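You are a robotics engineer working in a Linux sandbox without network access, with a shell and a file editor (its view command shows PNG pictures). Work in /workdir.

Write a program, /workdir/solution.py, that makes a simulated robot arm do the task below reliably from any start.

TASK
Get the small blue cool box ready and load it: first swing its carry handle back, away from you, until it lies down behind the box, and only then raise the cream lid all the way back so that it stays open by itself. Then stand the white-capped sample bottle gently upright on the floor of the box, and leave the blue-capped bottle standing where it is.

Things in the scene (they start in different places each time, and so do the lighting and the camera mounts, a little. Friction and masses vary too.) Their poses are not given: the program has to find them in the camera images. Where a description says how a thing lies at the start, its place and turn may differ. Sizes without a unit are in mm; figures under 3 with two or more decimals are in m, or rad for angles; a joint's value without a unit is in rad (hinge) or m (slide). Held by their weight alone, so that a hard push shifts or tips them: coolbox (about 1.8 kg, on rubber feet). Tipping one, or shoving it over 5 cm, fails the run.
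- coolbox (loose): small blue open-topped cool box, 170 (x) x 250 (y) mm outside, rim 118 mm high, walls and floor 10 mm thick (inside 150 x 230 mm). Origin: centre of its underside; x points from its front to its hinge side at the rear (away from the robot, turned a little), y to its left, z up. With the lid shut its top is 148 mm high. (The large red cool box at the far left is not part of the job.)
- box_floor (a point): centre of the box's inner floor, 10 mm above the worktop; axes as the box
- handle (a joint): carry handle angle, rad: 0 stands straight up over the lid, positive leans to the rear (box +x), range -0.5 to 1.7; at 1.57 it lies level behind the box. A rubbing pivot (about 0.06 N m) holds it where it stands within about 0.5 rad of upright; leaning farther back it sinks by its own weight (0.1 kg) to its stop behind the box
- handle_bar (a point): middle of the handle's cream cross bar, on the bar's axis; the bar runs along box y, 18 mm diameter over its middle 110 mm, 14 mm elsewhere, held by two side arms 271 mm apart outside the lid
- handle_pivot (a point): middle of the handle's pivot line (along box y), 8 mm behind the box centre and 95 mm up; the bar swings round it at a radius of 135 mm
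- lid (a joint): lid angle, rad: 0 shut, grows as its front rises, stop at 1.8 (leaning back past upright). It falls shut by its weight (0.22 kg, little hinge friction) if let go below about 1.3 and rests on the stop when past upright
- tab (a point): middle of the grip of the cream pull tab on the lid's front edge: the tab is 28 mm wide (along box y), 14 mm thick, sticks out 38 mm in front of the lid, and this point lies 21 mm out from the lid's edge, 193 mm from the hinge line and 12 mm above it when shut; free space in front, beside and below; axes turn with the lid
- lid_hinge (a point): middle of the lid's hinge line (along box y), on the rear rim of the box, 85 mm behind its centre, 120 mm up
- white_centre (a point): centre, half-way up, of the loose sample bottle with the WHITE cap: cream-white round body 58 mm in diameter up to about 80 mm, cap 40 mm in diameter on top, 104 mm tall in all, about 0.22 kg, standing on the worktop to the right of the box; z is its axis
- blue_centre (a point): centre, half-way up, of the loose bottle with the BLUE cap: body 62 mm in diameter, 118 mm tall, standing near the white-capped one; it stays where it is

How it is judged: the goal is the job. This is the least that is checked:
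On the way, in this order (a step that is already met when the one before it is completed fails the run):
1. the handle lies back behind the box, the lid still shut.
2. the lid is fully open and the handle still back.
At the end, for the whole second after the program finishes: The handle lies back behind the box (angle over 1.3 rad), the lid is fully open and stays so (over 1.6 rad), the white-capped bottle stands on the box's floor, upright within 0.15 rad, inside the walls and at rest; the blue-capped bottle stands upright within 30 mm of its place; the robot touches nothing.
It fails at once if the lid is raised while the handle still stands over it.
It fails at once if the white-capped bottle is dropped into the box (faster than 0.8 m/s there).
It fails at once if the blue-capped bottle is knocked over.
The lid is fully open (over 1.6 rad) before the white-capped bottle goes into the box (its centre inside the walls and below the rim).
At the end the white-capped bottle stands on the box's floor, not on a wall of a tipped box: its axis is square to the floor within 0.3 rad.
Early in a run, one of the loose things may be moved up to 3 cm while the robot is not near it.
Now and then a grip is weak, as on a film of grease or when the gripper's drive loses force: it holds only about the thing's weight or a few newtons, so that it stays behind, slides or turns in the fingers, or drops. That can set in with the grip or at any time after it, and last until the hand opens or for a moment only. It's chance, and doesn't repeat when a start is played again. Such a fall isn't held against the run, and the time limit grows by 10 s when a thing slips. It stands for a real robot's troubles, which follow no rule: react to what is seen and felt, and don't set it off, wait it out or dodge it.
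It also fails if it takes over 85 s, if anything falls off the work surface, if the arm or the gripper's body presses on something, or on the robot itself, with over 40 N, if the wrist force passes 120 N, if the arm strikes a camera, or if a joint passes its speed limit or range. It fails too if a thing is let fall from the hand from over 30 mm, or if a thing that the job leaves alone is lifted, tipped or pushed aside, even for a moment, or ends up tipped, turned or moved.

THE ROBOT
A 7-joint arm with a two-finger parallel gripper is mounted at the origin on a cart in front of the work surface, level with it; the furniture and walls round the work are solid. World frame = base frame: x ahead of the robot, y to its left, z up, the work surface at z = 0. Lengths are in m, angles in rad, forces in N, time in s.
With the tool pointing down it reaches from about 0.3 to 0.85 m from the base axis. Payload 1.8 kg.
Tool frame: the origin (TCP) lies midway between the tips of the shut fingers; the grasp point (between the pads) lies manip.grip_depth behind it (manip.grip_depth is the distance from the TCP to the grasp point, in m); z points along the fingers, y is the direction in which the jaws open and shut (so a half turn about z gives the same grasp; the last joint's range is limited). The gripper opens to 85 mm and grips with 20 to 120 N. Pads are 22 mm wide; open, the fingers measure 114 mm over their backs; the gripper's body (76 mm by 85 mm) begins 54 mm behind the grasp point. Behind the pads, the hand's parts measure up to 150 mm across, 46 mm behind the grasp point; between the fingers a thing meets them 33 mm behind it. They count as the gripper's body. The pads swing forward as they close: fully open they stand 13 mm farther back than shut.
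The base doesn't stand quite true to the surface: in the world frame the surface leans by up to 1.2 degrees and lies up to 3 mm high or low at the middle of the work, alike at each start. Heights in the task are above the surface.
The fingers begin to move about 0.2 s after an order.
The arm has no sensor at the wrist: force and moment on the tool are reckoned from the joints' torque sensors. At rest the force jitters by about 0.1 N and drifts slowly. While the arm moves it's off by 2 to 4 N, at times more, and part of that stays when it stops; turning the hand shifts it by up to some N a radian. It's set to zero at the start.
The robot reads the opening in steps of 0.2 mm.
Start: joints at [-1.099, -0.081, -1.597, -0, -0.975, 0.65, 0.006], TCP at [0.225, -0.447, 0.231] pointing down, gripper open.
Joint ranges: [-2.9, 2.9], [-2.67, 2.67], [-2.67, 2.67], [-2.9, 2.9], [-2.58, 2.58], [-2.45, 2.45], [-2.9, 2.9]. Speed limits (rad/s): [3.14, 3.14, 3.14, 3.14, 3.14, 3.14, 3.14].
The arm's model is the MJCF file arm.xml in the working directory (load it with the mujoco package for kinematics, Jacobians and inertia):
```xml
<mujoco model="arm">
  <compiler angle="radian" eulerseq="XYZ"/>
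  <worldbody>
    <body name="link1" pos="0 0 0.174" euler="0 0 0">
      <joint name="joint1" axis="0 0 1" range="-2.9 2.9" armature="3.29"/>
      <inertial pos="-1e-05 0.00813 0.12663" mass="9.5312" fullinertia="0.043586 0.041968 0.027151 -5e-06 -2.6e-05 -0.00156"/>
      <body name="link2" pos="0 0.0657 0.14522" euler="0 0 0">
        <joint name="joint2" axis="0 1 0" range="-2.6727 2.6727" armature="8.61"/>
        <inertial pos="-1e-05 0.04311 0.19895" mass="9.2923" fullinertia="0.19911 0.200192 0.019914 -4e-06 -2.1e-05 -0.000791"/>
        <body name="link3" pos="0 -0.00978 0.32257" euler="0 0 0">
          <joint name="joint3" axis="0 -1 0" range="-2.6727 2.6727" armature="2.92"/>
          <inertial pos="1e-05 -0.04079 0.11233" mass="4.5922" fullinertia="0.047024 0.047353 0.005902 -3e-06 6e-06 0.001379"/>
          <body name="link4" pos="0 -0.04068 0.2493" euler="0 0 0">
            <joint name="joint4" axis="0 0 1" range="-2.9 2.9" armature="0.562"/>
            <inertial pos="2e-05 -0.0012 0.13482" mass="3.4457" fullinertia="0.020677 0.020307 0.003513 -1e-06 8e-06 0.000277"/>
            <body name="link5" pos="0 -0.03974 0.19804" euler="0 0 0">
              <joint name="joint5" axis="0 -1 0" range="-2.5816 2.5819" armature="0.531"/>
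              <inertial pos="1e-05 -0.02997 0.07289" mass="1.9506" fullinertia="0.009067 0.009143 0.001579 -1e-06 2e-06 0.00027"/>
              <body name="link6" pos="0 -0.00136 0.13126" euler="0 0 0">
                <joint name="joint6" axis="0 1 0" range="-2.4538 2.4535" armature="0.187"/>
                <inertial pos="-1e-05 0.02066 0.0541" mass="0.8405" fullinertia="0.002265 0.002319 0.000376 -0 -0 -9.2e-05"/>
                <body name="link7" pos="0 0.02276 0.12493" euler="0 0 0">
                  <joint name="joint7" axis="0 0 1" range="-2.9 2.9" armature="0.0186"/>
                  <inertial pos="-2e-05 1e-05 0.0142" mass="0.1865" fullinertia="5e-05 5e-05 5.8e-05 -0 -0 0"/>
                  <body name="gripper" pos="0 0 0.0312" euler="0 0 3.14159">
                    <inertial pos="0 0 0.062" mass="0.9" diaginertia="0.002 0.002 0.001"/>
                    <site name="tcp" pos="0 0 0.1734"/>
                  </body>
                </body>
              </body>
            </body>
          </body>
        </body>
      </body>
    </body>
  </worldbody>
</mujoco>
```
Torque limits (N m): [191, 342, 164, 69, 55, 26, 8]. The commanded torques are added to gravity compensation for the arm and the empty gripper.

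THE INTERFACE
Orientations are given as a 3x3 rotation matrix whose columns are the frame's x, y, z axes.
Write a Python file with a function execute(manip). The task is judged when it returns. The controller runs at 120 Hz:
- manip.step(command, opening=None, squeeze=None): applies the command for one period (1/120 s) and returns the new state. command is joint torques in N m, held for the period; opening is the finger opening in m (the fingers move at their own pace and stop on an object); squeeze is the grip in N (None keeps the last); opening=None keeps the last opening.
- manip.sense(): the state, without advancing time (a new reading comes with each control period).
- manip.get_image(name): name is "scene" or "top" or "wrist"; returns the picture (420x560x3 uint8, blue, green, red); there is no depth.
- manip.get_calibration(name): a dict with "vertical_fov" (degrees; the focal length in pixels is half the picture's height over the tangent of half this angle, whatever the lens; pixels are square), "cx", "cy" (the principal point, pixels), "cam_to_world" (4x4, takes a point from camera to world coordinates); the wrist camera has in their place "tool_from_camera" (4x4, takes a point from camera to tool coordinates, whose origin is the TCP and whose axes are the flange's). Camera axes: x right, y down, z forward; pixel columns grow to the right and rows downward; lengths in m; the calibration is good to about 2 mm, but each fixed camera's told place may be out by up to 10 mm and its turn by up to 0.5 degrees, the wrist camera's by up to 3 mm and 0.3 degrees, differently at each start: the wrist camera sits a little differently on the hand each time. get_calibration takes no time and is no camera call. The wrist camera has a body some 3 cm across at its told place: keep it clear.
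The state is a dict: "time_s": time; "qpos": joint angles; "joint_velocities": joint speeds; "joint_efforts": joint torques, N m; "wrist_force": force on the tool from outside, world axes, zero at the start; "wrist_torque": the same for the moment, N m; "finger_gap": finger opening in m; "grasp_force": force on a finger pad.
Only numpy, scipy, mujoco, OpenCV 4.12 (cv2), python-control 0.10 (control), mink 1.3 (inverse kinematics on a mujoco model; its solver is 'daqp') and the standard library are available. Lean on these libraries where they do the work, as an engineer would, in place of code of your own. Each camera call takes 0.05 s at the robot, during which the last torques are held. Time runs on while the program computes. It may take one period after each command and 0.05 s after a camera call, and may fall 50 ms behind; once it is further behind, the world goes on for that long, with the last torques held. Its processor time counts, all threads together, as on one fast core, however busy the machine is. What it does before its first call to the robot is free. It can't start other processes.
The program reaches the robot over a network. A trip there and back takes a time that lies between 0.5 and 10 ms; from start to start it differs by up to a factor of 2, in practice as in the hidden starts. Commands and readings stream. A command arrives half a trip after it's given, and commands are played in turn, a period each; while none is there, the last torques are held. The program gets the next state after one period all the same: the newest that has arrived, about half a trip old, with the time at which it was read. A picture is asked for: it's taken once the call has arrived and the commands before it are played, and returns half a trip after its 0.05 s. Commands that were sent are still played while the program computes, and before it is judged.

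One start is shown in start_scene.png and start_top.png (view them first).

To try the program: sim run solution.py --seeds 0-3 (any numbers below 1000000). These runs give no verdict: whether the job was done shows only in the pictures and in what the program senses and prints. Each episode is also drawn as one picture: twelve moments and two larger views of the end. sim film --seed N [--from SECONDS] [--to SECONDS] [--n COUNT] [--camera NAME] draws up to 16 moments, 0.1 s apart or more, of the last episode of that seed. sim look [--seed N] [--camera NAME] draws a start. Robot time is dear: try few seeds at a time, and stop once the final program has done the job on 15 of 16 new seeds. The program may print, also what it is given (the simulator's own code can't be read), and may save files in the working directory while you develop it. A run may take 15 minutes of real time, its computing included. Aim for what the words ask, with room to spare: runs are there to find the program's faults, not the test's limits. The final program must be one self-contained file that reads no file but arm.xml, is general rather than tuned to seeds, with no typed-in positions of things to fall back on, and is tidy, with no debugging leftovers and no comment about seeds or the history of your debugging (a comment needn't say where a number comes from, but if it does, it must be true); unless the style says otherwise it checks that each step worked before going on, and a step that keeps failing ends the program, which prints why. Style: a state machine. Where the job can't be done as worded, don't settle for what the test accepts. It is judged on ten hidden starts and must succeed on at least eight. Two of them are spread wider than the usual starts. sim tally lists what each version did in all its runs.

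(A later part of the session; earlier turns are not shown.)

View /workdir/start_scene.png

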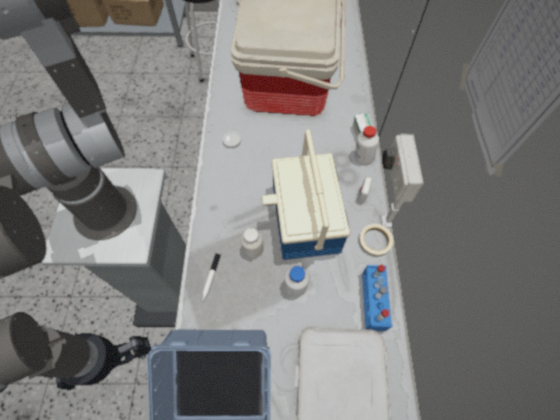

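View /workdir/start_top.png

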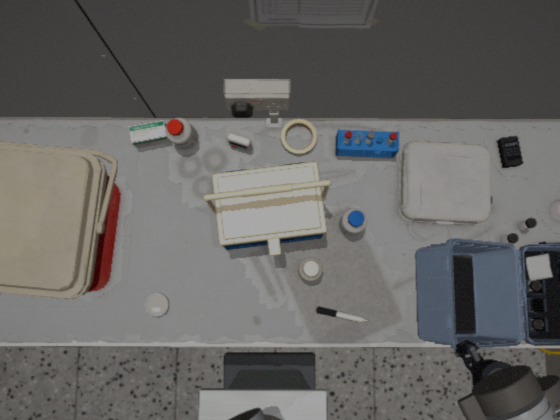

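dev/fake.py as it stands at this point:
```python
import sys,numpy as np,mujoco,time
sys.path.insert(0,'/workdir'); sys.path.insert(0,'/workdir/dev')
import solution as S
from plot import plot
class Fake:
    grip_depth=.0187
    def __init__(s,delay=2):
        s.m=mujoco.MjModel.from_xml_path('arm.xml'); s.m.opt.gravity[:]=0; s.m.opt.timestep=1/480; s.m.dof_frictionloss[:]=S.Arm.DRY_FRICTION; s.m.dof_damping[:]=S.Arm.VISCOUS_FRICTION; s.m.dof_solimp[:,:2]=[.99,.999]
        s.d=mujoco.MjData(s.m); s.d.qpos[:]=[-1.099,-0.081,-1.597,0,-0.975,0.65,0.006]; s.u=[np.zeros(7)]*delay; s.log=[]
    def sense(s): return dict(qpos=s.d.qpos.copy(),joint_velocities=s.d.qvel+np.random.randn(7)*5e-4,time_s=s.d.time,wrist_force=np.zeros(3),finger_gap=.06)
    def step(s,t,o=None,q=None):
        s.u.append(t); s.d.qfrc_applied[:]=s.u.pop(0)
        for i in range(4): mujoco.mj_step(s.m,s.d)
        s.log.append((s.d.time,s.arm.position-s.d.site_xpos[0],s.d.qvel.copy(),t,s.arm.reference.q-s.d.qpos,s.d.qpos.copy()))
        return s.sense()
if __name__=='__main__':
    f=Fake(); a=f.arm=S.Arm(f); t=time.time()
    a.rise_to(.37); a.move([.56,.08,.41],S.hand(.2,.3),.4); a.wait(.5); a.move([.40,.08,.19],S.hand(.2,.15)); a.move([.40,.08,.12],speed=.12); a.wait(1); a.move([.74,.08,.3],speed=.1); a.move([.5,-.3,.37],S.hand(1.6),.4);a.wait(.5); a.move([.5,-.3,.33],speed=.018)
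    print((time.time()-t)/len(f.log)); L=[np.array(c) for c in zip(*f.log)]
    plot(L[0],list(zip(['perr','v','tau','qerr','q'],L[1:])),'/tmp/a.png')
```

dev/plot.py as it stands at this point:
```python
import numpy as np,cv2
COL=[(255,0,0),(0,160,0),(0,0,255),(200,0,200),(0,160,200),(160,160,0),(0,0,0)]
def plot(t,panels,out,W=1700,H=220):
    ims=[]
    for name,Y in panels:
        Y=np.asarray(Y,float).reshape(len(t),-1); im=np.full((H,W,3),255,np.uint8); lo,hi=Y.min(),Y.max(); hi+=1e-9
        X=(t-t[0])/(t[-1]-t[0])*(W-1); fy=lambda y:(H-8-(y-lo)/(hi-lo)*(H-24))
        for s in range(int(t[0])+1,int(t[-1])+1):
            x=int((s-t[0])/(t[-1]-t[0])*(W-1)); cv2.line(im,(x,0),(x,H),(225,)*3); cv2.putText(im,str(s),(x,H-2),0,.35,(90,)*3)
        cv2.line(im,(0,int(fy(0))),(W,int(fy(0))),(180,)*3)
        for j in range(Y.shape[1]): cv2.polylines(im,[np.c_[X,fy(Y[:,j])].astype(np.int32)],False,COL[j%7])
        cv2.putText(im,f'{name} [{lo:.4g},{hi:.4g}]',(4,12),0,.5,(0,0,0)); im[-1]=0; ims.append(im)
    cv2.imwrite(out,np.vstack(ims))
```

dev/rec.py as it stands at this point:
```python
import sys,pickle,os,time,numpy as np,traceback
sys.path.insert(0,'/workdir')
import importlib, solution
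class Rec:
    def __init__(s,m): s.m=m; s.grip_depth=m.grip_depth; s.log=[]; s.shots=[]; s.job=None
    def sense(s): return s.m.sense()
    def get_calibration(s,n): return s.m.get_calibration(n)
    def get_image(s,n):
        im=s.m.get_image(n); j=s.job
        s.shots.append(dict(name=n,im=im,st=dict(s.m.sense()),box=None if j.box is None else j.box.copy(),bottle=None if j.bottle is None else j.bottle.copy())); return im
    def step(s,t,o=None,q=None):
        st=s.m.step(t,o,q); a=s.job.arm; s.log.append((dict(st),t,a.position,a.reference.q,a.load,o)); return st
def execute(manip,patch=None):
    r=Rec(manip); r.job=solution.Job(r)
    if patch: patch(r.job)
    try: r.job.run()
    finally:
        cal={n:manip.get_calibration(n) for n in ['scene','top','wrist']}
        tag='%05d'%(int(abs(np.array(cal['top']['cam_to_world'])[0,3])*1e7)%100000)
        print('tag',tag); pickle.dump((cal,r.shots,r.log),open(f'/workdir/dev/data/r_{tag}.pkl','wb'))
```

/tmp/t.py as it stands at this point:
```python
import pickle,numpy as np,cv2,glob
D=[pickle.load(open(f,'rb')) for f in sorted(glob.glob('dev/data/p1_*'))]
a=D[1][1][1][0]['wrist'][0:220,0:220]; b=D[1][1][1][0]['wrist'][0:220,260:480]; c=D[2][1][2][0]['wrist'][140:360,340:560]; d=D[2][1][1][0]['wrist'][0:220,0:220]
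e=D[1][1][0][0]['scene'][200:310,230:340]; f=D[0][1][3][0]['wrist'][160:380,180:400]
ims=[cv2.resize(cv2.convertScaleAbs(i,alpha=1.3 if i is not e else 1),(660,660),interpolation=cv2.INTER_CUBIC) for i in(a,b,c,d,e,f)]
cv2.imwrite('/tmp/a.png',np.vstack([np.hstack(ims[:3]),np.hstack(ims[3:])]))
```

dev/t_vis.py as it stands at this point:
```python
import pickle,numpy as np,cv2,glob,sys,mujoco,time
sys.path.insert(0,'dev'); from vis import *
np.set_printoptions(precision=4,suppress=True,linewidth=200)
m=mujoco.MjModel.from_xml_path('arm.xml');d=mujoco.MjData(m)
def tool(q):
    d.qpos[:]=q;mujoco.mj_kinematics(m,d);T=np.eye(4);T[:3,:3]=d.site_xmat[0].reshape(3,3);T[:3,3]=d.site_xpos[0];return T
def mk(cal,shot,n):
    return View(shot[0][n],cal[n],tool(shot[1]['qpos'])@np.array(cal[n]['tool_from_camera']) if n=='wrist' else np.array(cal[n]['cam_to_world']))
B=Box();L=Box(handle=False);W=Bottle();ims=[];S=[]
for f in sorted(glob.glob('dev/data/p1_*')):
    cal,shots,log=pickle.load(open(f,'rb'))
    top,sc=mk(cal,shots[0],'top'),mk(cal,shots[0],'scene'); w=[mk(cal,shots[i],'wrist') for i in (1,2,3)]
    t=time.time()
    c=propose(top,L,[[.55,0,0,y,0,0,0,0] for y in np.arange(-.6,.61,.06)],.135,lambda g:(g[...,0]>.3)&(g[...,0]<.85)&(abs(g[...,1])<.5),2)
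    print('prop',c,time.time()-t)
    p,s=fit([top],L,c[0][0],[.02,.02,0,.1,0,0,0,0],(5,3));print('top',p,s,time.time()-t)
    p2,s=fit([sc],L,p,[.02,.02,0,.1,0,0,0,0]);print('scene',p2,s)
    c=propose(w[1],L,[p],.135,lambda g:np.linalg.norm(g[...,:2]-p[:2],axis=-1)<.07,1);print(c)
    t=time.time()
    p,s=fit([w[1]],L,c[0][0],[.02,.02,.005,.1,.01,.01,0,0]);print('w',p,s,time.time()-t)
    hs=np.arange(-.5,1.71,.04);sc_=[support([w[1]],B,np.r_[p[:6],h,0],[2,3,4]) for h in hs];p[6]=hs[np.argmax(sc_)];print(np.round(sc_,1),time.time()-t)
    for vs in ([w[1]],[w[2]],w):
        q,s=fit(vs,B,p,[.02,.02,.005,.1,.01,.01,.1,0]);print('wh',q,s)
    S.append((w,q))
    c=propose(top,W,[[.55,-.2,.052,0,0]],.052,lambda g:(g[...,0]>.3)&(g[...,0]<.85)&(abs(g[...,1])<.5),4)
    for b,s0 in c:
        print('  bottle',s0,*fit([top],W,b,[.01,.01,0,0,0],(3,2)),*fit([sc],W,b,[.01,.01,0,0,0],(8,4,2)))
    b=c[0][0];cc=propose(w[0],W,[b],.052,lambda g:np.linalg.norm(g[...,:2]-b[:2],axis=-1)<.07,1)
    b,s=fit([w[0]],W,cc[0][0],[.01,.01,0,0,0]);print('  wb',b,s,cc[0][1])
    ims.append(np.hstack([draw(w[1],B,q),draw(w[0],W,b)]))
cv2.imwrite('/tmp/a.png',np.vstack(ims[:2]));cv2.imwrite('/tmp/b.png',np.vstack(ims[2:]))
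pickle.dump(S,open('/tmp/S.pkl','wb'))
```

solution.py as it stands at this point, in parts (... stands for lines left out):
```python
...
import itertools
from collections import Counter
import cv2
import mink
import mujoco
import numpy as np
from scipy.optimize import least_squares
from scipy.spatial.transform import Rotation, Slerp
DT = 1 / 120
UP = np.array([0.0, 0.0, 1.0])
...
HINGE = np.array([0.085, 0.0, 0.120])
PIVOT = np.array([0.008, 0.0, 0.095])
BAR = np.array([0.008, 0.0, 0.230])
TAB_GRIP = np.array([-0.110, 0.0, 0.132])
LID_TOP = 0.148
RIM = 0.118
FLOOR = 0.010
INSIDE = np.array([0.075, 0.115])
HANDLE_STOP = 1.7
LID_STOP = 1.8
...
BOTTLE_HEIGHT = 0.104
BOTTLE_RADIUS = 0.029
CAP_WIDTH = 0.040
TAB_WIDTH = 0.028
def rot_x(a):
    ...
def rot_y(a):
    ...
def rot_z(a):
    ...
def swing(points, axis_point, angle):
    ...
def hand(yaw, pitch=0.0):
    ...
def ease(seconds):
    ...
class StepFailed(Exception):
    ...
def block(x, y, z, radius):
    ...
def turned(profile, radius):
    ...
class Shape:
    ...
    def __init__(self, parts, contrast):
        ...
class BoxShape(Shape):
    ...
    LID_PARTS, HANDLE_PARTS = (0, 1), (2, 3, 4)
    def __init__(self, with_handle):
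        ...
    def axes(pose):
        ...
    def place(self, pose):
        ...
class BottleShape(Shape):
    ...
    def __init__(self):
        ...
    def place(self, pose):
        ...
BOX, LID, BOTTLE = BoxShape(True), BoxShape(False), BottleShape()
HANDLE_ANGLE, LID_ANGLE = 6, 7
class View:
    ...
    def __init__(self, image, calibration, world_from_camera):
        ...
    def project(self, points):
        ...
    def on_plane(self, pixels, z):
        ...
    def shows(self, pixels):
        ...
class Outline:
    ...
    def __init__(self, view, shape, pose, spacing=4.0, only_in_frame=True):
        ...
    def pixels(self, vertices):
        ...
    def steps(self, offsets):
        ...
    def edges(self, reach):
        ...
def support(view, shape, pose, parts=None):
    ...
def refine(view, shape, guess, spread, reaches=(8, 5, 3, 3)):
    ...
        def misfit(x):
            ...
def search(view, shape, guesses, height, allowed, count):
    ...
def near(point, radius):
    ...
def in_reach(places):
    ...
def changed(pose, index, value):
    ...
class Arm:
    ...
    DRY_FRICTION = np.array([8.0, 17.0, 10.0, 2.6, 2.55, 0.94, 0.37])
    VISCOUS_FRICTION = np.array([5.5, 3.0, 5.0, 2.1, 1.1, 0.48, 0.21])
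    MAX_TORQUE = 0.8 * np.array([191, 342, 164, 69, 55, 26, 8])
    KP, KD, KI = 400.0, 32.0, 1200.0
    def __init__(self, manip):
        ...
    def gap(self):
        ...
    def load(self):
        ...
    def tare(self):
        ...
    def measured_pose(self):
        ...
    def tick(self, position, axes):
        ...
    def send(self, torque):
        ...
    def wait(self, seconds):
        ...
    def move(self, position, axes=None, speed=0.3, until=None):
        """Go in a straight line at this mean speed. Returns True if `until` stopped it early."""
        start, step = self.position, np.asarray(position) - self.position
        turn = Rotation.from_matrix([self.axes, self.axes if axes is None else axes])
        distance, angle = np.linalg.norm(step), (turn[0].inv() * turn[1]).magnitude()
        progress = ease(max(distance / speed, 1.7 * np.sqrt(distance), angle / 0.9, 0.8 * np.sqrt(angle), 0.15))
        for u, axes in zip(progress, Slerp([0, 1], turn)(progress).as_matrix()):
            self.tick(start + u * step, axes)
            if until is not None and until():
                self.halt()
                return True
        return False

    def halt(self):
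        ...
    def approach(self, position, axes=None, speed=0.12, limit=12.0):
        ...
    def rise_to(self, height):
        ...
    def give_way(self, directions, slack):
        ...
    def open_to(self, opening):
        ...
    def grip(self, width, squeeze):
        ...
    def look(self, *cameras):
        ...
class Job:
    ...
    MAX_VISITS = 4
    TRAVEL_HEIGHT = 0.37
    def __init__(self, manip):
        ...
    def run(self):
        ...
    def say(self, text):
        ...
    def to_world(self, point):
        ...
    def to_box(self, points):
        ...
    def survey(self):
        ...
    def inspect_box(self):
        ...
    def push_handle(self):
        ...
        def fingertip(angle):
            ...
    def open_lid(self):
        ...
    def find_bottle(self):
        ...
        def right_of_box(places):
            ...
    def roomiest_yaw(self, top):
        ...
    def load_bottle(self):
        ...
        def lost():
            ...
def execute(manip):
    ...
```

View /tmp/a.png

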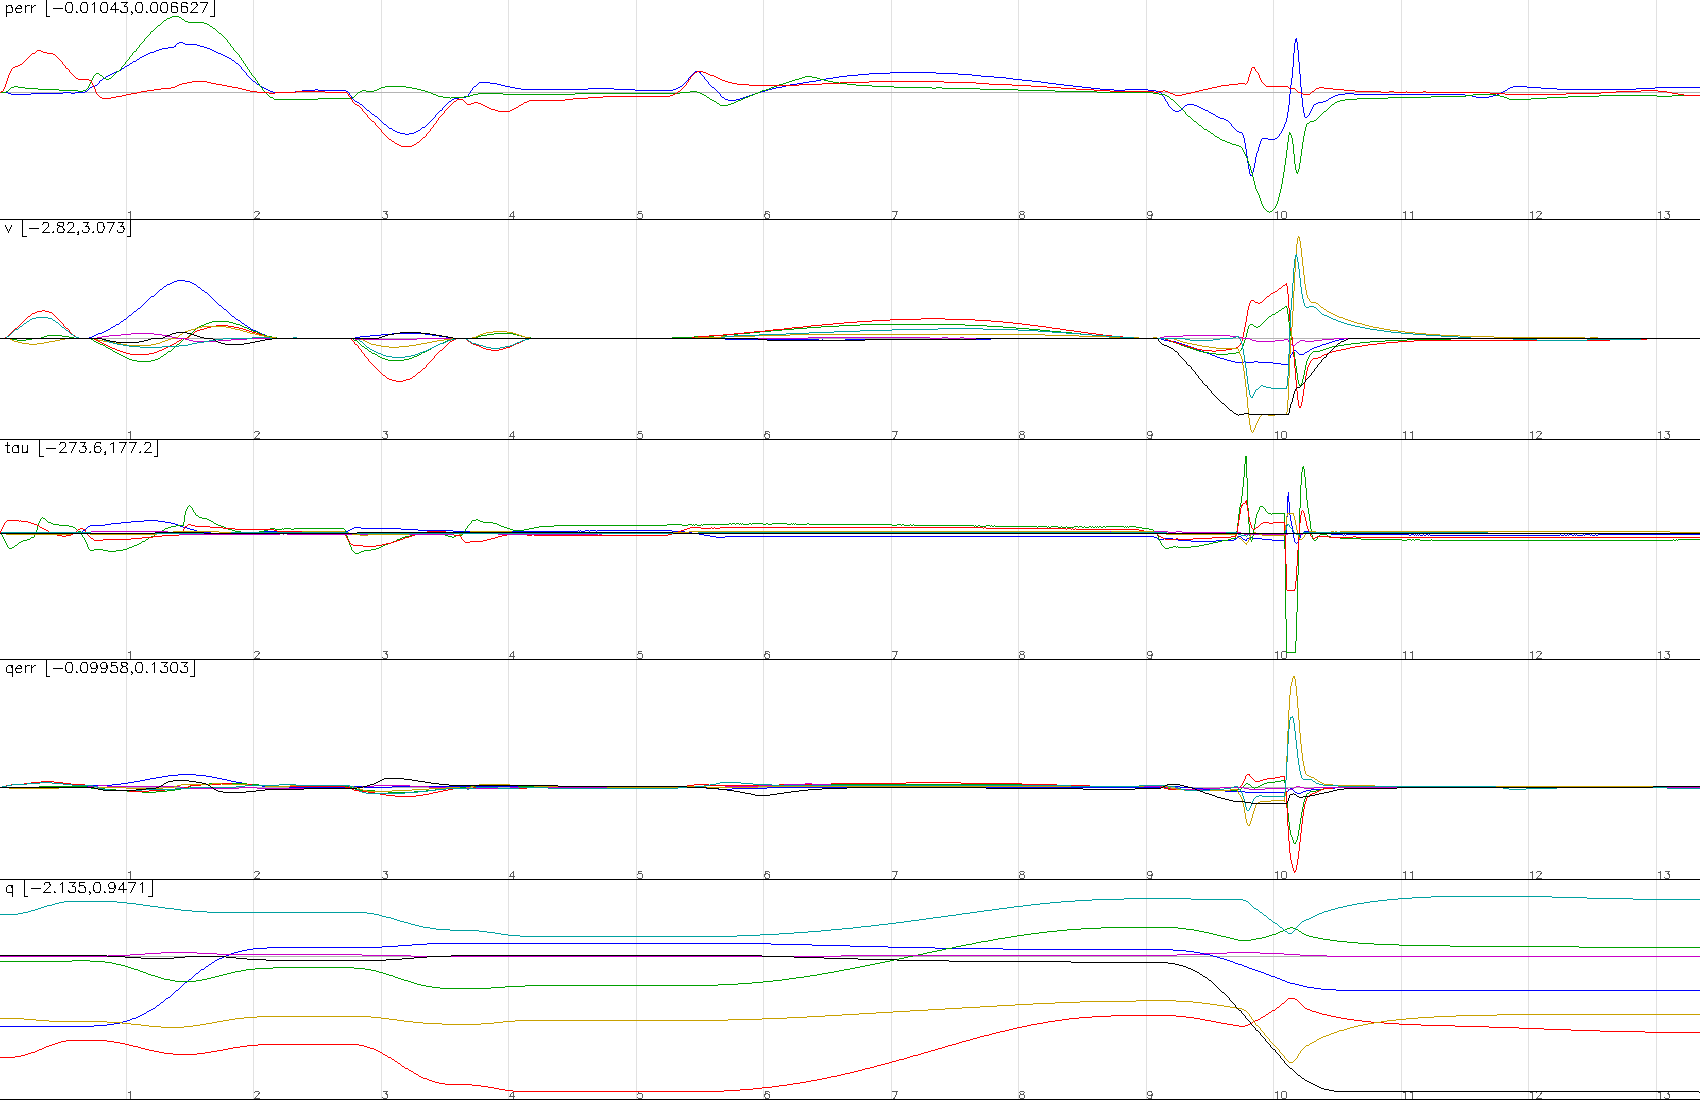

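```bash
cd /workdir; python - <<'E'
s=open('solution.py').read()
s=s.replace("""        distance, angle = np.linalg.norm(step), (turn[0].inv() * turn[1]).magnitude()
""","""        base_turn = np.arctan2(position[1], position[0]) - np.arctan2(start[1], start[0])
        wrist_turn = (turn[1].inv() * Rotation.from_rotvec(base_turn * UP) * turn[0]).magnitude()
        distance, angle = np.linalg.norm(step), max(abs(base_turn), wrist_turn)
""")
open('solution.py','w').write(s)
E
python dev/fake.py; sim run dev/rec.py --seeds 0
```

```text
0.00014926629275755244
seed 0: ran (30.42 s, 1.06 s of it while the program computed)
  peaks (forces smoothed over 0.04 s; joint_speed as a share of its limit): {'wrist_N': 7.68, 'joint_speed': 0.6}
  printed:
      0.00 s  survey
      0.31 s  box [ 0.5997  0.0768  0.     -0.2004  0.      0.      0.      0.    ] 0.89
      0.31 s  inspect_box
      3.02 s  box [ 0.5913  0.0764  0.0013 -0.1913 -0.0015 -0.0127  0.2222  0.    ] [0.9, 0.16] handle 0.99
      3.02 s  push_handle
      6.52 s  inspect_box
      8.11 s  box [ 5.8930e-01  7.6100e-02 -4.0000e-04 -1.8950e-01  2.6000e-03 -1.6900e-02
      1.7177e+00  0.0000e+00] [0.88, 0.17] handle 0.94
      8.11 s  open_lid
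     14.72 s  lid 1.76 offset [ 0.0001 -0.0009  0.005 ]
     15.13 s  inspect_box
     16.46 s  box [ 5.8930e-01  7.5800e-02 -4.0000e-04 -1.9400e-01  2.6000e-03 -1.6900e-02
      1.6168e+00  1.8181e+00] [0.44, 0.93] handle 0.93
     16.46 s  find_bottle
     16.96 s  [(1.45, array([ 0.509, -0.262])), (1.21, array([ 0.711, -0.06 ])), (1.08, array([ 0.809, -0.089])), (1.23, array([ 0.783, -0.104])), (1.04, array([ 0.738, -0.092])), (0.45, array([0.36 , 0.043]))]
     19.54 s  bottle [ 0.504  -0.2619  0.0567  0.      0.    ] 0.81 yaw 0.50
     19.54 s  load_bottle
     26.09 s  touched True at 0.0017
    tag 58002
seed 0 drawn, picture: /workdir/pics/film_6_0.png
1 run
```

View /workdir/pics/film_6_0.png

```bash
cd /workdir; cat > dev/show.py <<'E'
import pickle,numpy as np,cv2,sys,mujoco
sys.path.insert(0,'/workdir/dev');sys.path.insert(0,'/workdir'); from plot import plot
import solution as S
m=mujoco.MjModel.from_xml_path('/workdir/arm.xml');d=mujoco.MjData(m)
def tool(q):
    d.qpos[:]=q;mujoco.mj_kinematics(m,d);T=np.eye(4);T[:3,:3]=d.site_xmat[0].reshape(3,3);T[:3,3]=d.site_xpos[0];return T
def load(tag): return pickle.load(open(f'/workdir/dev/data/r_{tag}.pkl','rb'))
def view(cal,s):
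    n=s['name'];v=S.View(s['im'],cal[n],tool(s['st']['qpos'])@np.array(cal[n]['tool_from_camera']) if n=='wrist' else np.array(cal[n]['cam_to_world']));v.im=s['im'];return v
def draw(v,items,z=1):
    im=cv2.resize(v.im,None,fx=z,fy=z,interpolation=cv2.INTER_CUBIC)
    for shape,p in items:
        for u in S.Outline(v,shape,p).uv: cv2.circle(im,tuple(np.round((u+.5)*z-.5).astype(int).tolist()),int(z>1),(0,0,255),-1)
    return im
def sheet(ims,out,n=4):
    ims=ims+[np.zeros_like(ims[0])]*(-len(ims)%n); cv2.imwrite(out,np.vstack([np.hstack(ims[i:i+n]) for i in range(0,len(ims),n)]))
if __name__=='__main__':
    cal,shots,log=load(sys.argv[1]); t0,t1=(map(float,sys.argv[2:4]) if len(sys.argv)>2 else (0,999))
    log=[l for l in log if t0<=l[0]['time_s']<=t1]
    g=lambda k:np.array([l[0][k] for l in log]); t=g('time_s'); P=np.array([tool(q)[:3,3] for q in g('qpos')])
    plot(t,[('p',P),('perr',np.array([l[2] for l in log])-P),('v',g('joint_velocities')),('F',g('wrist_force')),('load',[l[4] for l in log]),('T',g('wrist_torque')),('gap',g('finger_gap')),('gf',g('grasp_force'))],'/tmp/a.png',H=180)
    ims=[]
    for i,s in enumerate(shots):
        if t0<=s['st']['time_s']<=t1:
            im=s['im'].copy(); cv2.putText(im,'%d %s %.1f'%(i,s['name'],s['st']['time_s']),(5,20),0,.6,(0,255,255),2); ims.append(im)
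    sheet(ims,'/tmp/b.png')
E
python dev/show.py 58002
```

View /tmp/a.png

View /tmp/b.png

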